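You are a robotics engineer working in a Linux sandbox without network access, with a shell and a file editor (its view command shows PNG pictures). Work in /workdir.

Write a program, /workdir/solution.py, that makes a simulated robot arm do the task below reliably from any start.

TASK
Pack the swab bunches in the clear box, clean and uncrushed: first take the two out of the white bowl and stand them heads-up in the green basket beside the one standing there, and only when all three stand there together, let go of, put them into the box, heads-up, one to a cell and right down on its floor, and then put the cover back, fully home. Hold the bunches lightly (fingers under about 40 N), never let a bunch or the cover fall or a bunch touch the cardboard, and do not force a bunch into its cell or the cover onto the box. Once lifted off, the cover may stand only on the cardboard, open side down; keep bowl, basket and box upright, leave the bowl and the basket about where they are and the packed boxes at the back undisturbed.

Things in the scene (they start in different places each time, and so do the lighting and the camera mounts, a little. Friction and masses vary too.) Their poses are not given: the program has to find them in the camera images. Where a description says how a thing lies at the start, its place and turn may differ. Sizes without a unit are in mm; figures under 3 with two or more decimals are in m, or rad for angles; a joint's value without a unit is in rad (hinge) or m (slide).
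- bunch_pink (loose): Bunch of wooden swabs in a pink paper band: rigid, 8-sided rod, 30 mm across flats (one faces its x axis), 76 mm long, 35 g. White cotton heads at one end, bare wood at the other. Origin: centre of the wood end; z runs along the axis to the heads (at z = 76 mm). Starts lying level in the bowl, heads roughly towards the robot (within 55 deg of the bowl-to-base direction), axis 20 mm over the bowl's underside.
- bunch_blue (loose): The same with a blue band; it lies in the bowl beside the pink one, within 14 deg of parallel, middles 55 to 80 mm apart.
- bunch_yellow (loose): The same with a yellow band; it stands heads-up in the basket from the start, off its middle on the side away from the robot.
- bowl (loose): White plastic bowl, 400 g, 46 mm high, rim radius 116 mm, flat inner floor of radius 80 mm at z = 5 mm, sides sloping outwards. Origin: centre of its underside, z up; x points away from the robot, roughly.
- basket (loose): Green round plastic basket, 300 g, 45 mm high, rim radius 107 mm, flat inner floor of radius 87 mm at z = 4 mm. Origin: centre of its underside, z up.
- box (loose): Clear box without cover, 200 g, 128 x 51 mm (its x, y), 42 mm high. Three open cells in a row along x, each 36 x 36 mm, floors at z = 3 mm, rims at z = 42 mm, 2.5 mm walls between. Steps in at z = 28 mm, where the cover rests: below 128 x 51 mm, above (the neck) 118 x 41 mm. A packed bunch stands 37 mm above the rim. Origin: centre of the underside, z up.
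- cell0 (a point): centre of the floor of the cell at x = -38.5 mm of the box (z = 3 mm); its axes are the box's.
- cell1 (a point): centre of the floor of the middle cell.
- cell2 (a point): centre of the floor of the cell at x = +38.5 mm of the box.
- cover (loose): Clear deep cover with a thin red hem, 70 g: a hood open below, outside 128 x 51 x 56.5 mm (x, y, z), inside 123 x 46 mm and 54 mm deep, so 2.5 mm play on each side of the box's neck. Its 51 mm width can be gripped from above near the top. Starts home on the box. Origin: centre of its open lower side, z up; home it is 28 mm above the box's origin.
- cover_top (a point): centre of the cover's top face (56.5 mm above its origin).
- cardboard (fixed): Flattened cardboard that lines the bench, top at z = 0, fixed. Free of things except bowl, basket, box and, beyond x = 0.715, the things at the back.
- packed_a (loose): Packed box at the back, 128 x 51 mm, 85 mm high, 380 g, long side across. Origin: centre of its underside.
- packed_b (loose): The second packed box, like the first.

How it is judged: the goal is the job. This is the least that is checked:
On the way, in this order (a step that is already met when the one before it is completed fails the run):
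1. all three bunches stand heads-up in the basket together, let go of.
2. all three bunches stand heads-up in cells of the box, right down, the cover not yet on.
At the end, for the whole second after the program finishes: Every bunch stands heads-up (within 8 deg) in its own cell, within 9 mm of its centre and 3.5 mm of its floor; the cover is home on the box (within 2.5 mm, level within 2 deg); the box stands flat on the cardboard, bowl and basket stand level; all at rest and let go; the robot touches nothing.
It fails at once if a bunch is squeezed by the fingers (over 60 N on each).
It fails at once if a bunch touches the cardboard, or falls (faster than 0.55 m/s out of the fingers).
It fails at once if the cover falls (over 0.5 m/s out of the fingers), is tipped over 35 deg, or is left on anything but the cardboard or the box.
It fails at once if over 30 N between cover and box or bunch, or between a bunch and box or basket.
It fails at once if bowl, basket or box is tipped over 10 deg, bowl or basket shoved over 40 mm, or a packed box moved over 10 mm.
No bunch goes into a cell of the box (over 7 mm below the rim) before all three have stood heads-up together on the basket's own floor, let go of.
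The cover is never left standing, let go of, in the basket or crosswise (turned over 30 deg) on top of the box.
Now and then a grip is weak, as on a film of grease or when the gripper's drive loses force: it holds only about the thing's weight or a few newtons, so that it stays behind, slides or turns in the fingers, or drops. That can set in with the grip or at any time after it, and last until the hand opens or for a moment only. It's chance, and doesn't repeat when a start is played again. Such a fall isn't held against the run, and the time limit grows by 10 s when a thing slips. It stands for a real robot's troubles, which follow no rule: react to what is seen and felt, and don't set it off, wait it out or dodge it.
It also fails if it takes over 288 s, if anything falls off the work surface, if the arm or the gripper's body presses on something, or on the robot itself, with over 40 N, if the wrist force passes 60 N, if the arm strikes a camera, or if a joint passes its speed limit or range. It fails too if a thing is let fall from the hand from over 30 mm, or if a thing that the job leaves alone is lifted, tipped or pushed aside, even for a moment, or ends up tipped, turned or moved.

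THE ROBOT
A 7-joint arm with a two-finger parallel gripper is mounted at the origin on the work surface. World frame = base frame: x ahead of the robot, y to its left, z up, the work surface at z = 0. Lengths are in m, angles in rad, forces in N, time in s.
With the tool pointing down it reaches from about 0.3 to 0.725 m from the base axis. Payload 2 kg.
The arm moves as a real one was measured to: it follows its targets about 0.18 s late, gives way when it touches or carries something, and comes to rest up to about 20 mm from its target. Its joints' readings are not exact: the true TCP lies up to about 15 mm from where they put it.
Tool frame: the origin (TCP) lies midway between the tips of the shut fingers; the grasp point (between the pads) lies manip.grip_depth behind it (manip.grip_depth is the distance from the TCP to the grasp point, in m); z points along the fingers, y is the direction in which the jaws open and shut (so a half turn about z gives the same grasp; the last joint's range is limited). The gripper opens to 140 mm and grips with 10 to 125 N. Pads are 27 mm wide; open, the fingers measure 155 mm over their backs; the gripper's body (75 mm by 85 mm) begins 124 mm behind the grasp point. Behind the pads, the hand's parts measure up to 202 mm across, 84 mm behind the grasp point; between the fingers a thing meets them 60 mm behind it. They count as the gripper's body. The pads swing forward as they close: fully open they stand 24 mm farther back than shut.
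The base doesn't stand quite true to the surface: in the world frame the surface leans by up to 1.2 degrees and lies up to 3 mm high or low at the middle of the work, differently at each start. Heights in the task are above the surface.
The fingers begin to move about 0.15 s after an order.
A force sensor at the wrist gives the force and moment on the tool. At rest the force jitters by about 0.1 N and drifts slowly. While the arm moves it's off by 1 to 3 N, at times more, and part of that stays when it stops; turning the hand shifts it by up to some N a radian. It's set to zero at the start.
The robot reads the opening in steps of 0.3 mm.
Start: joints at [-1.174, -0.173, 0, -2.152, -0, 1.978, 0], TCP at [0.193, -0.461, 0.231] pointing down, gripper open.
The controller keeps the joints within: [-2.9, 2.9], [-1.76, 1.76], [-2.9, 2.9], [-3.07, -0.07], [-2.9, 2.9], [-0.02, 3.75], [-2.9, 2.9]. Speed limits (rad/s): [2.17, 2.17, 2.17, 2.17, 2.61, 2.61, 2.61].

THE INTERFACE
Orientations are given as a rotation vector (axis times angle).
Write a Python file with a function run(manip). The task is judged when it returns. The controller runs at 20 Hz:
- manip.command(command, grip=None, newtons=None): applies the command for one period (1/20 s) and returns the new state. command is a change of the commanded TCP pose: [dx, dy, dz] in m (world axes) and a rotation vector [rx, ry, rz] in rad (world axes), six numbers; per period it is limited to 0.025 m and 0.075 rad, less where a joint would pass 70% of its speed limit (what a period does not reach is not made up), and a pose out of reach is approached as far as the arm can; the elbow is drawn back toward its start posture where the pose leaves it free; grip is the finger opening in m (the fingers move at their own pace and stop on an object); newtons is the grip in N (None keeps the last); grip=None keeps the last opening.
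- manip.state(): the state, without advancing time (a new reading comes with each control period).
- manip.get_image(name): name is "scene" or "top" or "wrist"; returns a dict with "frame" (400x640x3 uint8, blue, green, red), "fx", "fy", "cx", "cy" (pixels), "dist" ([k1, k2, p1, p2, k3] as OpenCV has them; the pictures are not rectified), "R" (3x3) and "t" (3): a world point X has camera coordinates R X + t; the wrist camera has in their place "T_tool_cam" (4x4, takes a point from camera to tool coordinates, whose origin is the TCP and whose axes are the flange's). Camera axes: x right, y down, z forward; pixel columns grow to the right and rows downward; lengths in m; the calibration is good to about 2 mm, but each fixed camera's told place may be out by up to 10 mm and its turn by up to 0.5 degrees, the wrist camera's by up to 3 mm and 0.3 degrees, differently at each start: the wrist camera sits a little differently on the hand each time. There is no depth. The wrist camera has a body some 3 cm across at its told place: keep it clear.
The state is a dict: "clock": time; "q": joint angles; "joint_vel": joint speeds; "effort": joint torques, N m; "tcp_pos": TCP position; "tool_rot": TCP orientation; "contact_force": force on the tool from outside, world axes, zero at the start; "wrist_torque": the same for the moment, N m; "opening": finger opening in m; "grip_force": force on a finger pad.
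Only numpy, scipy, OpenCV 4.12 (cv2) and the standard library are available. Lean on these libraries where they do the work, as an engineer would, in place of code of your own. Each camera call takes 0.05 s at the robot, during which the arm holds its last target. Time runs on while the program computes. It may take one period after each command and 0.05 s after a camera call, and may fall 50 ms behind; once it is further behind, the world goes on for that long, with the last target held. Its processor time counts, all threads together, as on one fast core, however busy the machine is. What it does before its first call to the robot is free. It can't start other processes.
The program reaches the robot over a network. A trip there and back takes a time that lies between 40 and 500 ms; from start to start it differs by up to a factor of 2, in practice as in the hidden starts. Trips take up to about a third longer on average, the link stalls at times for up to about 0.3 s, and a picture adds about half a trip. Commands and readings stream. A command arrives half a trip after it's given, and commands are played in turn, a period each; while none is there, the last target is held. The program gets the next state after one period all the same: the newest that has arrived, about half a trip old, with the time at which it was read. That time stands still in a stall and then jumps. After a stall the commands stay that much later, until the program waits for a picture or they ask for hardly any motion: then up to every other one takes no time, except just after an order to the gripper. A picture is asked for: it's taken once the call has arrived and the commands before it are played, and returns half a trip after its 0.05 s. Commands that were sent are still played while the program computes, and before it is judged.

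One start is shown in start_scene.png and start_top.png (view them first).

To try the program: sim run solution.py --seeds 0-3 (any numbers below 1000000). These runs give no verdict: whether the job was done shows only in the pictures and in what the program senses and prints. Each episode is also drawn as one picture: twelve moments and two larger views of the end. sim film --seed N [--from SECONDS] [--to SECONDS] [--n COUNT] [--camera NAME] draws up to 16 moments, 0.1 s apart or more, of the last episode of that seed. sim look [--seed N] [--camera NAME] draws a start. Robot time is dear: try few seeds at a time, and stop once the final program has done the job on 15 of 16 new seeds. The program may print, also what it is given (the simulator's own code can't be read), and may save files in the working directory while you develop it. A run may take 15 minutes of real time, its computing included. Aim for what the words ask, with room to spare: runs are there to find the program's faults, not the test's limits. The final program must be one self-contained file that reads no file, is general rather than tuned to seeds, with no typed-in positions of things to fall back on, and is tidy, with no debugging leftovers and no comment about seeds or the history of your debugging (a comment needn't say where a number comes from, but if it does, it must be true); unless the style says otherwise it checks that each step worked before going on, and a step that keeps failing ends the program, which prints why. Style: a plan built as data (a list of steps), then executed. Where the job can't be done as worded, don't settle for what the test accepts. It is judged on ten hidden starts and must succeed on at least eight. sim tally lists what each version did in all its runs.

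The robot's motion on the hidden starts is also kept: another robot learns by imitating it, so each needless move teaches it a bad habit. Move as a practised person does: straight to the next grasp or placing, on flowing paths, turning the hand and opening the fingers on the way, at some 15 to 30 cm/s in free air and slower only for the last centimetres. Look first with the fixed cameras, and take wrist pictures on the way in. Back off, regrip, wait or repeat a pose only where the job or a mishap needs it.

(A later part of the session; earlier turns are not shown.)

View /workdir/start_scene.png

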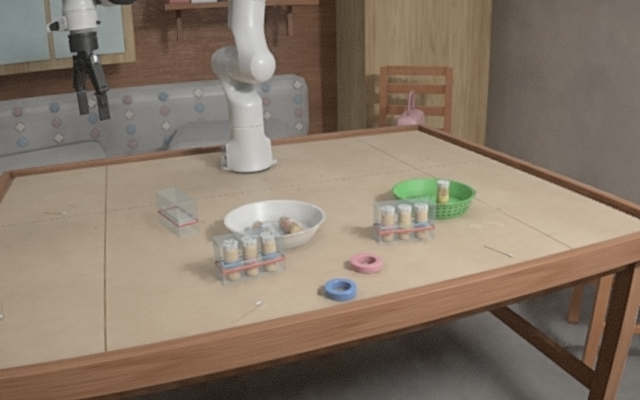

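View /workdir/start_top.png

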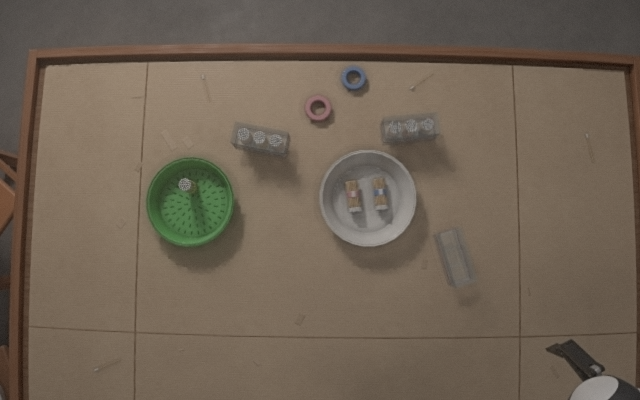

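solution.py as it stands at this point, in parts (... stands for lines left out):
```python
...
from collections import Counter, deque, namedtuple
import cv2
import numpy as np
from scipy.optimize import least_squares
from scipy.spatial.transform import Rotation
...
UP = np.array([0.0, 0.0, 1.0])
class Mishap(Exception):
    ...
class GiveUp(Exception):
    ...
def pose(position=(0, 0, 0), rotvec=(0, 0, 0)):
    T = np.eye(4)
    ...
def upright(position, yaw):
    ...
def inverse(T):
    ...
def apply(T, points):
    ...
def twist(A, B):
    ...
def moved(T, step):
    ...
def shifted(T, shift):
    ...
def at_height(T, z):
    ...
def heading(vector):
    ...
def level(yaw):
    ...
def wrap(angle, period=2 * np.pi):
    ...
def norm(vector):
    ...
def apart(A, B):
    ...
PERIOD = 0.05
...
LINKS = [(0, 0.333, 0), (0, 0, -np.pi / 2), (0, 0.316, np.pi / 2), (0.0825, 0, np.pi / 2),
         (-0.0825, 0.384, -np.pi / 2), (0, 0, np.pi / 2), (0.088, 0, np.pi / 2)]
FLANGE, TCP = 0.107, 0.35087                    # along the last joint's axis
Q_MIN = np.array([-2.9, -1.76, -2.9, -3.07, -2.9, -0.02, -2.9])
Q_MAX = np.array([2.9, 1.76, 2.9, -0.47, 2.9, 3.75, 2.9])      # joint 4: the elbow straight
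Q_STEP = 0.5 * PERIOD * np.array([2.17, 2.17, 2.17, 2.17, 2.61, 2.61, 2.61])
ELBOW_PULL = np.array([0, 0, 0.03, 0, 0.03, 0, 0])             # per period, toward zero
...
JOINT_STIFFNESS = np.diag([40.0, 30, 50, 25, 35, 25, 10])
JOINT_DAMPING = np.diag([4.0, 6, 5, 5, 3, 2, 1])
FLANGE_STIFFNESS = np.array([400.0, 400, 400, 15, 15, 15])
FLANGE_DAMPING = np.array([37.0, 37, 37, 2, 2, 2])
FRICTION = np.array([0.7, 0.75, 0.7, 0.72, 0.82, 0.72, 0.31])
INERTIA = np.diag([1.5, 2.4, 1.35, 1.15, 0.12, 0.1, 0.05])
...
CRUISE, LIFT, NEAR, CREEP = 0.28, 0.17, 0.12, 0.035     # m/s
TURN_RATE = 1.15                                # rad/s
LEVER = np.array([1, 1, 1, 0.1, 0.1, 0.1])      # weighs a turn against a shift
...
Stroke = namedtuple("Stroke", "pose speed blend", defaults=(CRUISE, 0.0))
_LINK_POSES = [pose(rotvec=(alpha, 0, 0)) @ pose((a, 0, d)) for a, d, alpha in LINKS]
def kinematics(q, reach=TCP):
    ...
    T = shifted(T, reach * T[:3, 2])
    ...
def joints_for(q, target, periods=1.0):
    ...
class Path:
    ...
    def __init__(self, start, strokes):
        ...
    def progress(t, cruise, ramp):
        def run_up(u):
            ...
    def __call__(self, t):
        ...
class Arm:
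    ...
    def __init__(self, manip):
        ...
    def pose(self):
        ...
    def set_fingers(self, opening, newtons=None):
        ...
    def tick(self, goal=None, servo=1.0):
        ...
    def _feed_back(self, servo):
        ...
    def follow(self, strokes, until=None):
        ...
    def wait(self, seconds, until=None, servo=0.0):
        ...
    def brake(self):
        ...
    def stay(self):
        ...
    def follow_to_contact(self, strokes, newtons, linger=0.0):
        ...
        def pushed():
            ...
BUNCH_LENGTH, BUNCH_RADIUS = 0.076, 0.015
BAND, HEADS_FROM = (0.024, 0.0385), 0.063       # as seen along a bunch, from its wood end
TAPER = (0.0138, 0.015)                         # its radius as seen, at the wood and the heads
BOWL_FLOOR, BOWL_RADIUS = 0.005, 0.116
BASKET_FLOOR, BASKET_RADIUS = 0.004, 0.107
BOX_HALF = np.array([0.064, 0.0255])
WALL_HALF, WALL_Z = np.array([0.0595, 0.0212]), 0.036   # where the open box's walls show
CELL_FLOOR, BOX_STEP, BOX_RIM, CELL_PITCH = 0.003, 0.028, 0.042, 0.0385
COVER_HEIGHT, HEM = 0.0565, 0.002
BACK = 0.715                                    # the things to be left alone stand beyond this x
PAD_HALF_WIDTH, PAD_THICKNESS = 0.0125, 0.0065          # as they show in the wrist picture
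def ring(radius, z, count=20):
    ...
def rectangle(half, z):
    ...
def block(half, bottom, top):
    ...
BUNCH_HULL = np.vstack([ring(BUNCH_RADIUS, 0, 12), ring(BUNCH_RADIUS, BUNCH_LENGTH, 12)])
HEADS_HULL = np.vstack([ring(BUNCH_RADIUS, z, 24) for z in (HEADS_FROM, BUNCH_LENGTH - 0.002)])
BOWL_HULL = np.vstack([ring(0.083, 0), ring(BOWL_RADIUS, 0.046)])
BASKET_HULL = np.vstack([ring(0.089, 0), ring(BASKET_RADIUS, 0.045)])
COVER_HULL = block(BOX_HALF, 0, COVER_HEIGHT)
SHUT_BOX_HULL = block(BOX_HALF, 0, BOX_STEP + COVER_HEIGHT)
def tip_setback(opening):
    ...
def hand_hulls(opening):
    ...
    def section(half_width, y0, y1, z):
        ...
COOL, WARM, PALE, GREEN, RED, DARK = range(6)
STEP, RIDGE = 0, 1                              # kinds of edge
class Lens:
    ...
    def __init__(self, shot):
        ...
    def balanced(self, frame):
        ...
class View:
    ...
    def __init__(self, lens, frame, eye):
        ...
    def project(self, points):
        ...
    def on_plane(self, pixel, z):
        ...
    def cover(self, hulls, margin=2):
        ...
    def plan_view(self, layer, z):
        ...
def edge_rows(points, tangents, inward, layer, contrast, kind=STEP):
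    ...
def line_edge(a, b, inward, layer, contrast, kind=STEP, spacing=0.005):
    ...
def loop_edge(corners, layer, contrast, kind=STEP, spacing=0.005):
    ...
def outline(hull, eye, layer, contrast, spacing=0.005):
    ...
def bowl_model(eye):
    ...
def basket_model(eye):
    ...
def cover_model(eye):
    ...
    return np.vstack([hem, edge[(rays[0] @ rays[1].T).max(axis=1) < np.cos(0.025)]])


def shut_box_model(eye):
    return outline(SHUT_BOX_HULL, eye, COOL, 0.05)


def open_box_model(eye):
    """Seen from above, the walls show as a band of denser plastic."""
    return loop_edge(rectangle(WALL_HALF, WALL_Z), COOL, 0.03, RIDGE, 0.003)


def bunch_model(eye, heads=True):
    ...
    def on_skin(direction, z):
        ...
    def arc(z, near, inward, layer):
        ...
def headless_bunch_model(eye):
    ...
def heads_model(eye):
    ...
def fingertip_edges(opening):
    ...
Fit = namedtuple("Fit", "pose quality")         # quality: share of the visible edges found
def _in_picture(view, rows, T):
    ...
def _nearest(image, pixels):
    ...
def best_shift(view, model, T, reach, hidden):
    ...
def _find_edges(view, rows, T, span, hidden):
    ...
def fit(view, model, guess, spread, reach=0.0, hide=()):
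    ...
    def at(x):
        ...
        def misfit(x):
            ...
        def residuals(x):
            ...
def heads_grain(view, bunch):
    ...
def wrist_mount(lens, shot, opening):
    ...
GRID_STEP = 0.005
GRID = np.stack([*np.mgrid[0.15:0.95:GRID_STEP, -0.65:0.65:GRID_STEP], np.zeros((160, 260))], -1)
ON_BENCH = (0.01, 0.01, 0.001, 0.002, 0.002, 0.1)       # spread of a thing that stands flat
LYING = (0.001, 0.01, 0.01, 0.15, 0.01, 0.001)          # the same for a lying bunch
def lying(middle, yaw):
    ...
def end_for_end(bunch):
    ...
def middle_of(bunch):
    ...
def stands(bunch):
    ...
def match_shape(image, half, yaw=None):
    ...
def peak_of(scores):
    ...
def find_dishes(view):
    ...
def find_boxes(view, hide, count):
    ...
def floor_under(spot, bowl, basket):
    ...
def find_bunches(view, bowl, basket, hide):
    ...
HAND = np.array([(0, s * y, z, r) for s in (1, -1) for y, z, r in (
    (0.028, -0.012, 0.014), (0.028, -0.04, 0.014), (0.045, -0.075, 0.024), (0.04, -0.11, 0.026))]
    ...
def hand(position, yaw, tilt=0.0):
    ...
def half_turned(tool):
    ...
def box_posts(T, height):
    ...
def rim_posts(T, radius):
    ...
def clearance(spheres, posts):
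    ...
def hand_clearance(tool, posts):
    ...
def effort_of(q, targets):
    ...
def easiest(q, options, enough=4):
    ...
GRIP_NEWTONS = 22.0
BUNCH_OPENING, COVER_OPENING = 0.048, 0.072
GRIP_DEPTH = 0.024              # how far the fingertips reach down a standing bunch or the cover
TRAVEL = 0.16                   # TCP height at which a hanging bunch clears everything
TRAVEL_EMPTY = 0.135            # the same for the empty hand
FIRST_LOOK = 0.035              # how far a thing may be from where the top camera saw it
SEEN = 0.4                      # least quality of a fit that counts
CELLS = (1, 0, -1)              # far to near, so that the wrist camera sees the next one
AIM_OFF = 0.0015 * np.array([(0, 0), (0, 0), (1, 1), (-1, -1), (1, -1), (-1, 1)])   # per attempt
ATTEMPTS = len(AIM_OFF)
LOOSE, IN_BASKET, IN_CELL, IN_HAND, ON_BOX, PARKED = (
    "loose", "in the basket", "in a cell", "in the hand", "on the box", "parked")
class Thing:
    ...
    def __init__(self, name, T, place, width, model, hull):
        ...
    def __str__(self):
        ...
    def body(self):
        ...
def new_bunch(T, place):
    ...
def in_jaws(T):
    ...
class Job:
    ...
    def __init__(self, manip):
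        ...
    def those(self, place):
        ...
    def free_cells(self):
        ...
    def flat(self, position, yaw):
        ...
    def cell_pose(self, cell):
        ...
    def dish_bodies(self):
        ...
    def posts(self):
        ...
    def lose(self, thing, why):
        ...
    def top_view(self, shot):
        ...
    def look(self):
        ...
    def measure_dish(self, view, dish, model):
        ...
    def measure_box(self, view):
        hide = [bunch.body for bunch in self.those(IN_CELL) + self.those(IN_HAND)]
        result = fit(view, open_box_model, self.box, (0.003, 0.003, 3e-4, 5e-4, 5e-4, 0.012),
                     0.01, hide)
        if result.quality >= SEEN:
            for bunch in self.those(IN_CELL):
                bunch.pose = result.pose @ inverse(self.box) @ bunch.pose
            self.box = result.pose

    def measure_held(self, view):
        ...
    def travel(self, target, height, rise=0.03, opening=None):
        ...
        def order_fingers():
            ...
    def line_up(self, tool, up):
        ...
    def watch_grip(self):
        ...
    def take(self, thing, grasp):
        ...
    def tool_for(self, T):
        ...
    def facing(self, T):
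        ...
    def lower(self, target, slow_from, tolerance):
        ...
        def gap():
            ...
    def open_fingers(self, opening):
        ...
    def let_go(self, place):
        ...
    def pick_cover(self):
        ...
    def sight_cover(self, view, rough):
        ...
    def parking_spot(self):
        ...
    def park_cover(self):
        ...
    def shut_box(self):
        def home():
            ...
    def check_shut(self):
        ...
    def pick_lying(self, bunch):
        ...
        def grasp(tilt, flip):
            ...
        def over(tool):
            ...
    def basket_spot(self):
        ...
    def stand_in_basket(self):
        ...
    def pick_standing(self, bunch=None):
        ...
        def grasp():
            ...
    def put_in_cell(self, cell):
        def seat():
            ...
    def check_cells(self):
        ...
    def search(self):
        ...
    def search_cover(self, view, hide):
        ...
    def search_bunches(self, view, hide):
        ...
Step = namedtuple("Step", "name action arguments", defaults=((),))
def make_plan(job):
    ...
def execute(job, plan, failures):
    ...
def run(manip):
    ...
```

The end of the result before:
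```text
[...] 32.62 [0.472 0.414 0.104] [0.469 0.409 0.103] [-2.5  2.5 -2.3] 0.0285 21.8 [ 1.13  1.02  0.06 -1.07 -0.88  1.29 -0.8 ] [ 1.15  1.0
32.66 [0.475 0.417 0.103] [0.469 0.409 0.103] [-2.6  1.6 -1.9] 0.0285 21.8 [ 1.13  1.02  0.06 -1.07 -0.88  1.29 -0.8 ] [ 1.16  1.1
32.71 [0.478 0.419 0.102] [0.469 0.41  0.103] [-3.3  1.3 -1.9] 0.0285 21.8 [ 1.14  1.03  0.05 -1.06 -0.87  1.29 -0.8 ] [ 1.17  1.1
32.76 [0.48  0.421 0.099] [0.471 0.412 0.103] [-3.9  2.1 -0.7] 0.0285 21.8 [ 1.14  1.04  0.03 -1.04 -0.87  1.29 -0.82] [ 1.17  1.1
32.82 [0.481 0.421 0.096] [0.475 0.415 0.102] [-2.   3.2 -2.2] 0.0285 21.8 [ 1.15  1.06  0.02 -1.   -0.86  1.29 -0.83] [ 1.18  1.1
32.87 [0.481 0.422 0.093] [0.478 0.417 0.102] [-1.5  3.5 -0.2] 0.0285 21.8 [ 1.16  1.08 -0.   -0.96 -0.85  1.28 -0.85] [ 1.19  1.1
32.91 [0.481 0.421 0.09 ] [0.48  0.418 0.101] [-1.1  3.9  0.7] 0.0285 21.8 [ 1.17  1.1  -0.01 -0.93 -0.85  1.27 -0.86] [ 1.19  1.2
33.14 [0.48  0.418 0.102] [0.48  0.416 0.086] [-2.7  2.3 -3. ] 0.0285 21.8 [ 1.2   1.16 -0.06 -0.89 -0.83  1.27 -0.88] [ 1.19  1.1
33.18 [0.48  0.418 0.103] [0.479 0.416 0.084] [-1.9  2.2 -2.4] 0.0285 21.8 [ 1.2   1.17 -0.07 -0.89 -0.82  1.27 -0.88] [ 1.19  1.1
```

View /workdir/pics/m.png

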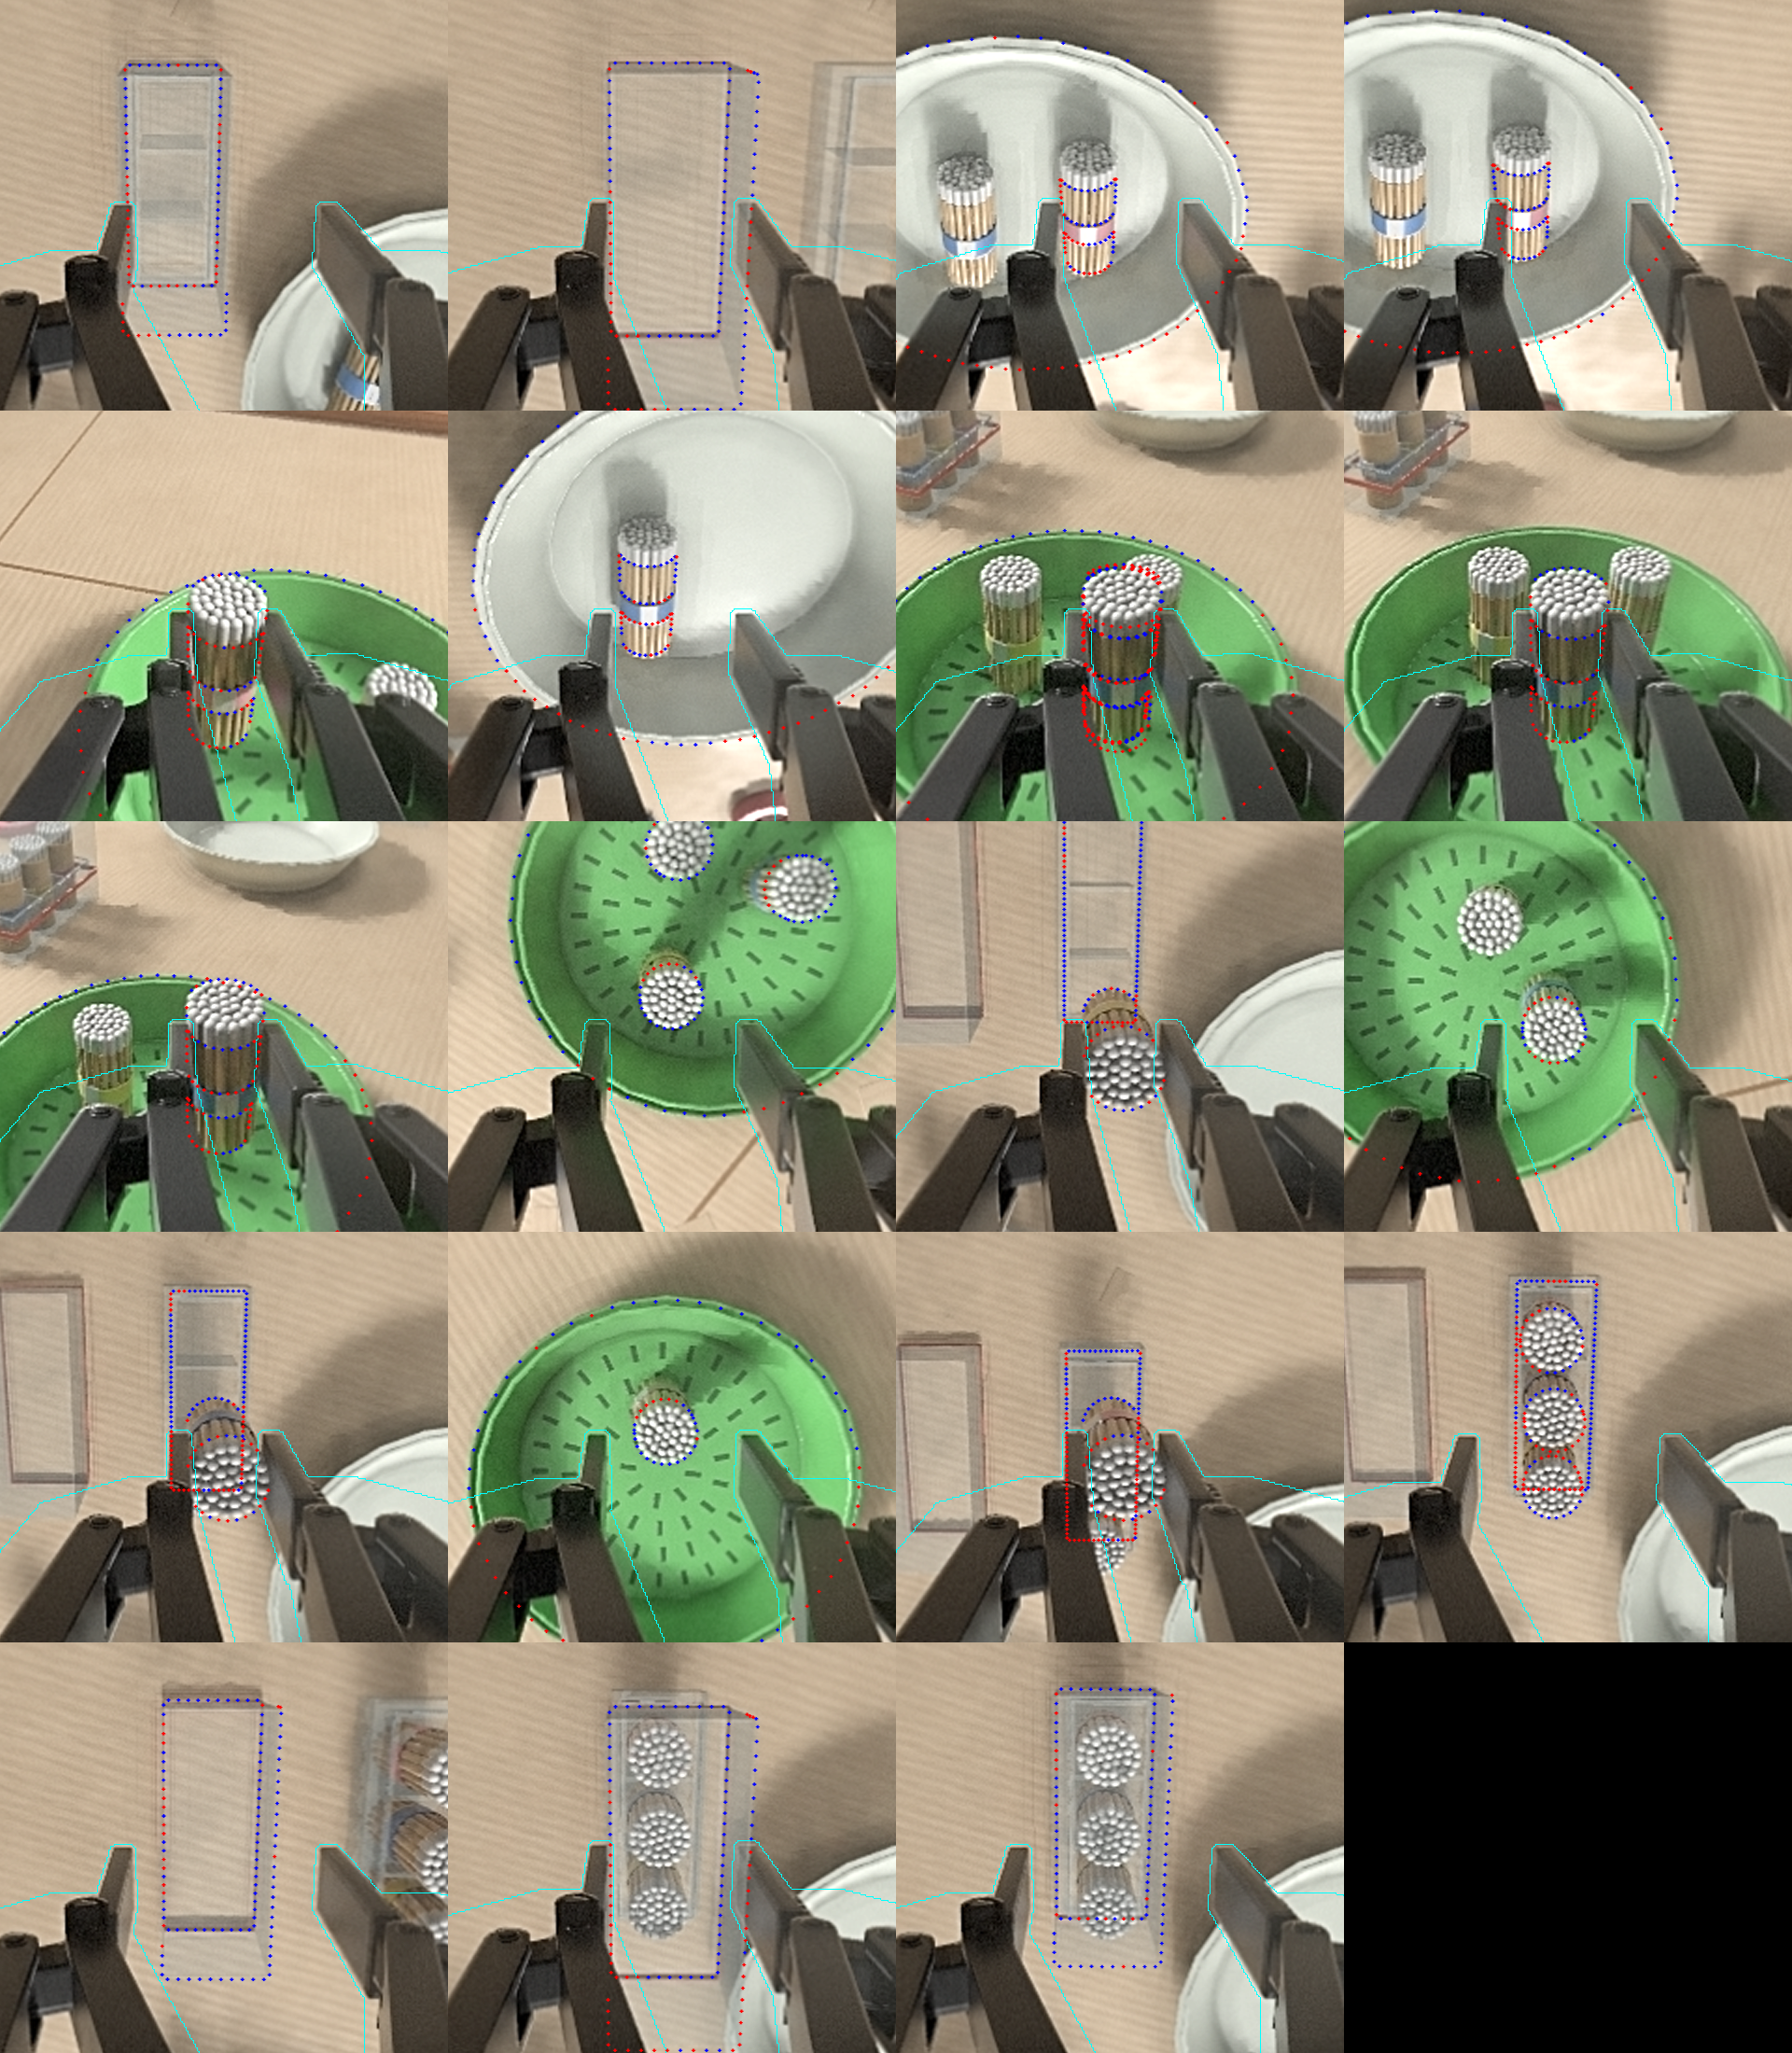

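```bash
cd /workdir; cat > t6.py <<'E'
exec(open('dev.py').read());import sys
BH=np.vstack([block(BOX_HALF,0,BOX_STEP),rectangle((.059,.0205),BOX_RIM)])
def ends(r):return abs(r[:,4])>.7
def sil(eye):return outline(BH,eye,COOL,.04,.003)
def mix(eye):
    a,b=sil(eye),open_box_model(eye);return np.vstack([a[ends(a)],b[~ends(b)]])
R={};O=[]
for seed in sys.argv[1:]:
    G,L,V=load(seed);box=G['fits'][[f[0] for f in G['fits']].index(0)][6]@pose(-BOX_STEP*UP)
    for k,f in enumerate([f for f in G['fits'] if f[1]=='open_box_model']):
        for m in (sil,open_box_model,mix):
            r=fit(V[f[0]],m,box,f[3],f[4],f[5]);R.setdefault((m.__name__,k),[]).append(np.r_[twist(np.eye(4),inverse(box)@r.pose)[[0,1,5]]*1e3,r.quality])
        v=V[f[0]];u=np.int32(v.project(apply(box,[[-.06,0,.03]]))[0]);c=(u[0]-38,u[1]-18,u[0]+38,u[1]+58)
        g=lambda x:cv2.cvtColor(cv2.resize(np.uint8(np.clip(x[c[1]:c[3],c[0]:c[2]],0,255)),None,fx=3,fy=3,interpolation=cv2.INTER_CUBIC),8)
        O+=[overlay(L,v.frame,v,[(sil,box)],c,3),g(v.layers[COOL]*900+30)]
for k in sorted(R):print(k,' | '.join(str(np.round(x,1)) for x in R[k]))
sheet(O,8)
E
python3 t6.py 0 1 2 4
```

View /workdir/pics/m.png

```text
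('mix', 0) [ 1.  -0.6 -4.8  1. ] | [ 0.3 -1.1 -4.6  0.9] | [ 0.7 -1.2 -0.7  1. ] | [ 0.1 -1.  -6.8  1. ]
('mix', 1) [1.8 0.6 1.7 0.9] | [ 1.2 -0.1  4.7  1. ] | [ 2.3 -0.1  2.9  1. ] | [ 1.7 -0.5 -7.6  1. ]
('mix', 2) [2.1 0.2 5.1 1. ] | [ 2.5 -0.5 -1.   0.8] | [ 3.   0.3 -3.2  0.8] | [  2.3   0.3 -10.1   0.9]
('mix', 3) [ 0.6  1.  -9.4  0.8] | [-0.4  0.4 -7.7  0.6] | [-0.1  0.6 -4.5  0.7] | [  0.2   1.  -10.7   0.7]
('open_box_model', 0) [-0.7 -0.5 -6.6  0.9] | [-0.2 -1.2 -5.6  0.8] | [-1.3 -1.2 -0.   0.9] | [-1.4 -1.  -5.5  0.9]
('open_box_model', 1) [-2.7  0.5 -0.   0.8] | [-3.6 -0.1  6.2  0.9] | [-2.5 -0.1  2.7  1. ] | [-2.6 -0.4 -5.7  1. ]
('open_box_model', 2) [-6.   0.2 13.1  0.9] | [-5.6 -0.2  5.8  0.8] | [1.1 0.5 0.6 0.8] | [-5.7  0.5  0.2  0.8]
('open_box_model', 3) [-0.4  1.2 -3.4  0.8] | [-4.6  0.5 -9.3  0.6] | [-1.2  0.5 -5.2  0.7] | [-4.   0.9 -8.1  0.7]
('sil', 0) [ 1.  -0.8  5.7  0.8] | [ 0.4 -0.4 -0.9  0.7] | [ 0.7 -1.5  0.4  0.9] | [ 0.1 -1.5 -3.2  0.7]
('sil', 1) [ 1.9 -0.5 -2.6  1. ] | [ 1.4 -0.2  2.7  0.9] | [ 2.4 -0.8  0.3  0.8] | [ 1.8 -0.9 -7.6  1. ]
('sil', 2) [ 2.2 -0.9 -9.9  0.9] | [ 2.7 -0.6 -5.1  0.8] | [ 3.  -0.5 -7.2  0.8] | [  2.3  -0.7 -18.3   0.9]
('sil', 3) [ 0.5  0.  -5.8  0.9] | [-0.1  0.3 -8.5  0.9] | [-0.2 -1.9 -1.4  0.9] | [  0.2  -0.  -10.2   0.9]
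```

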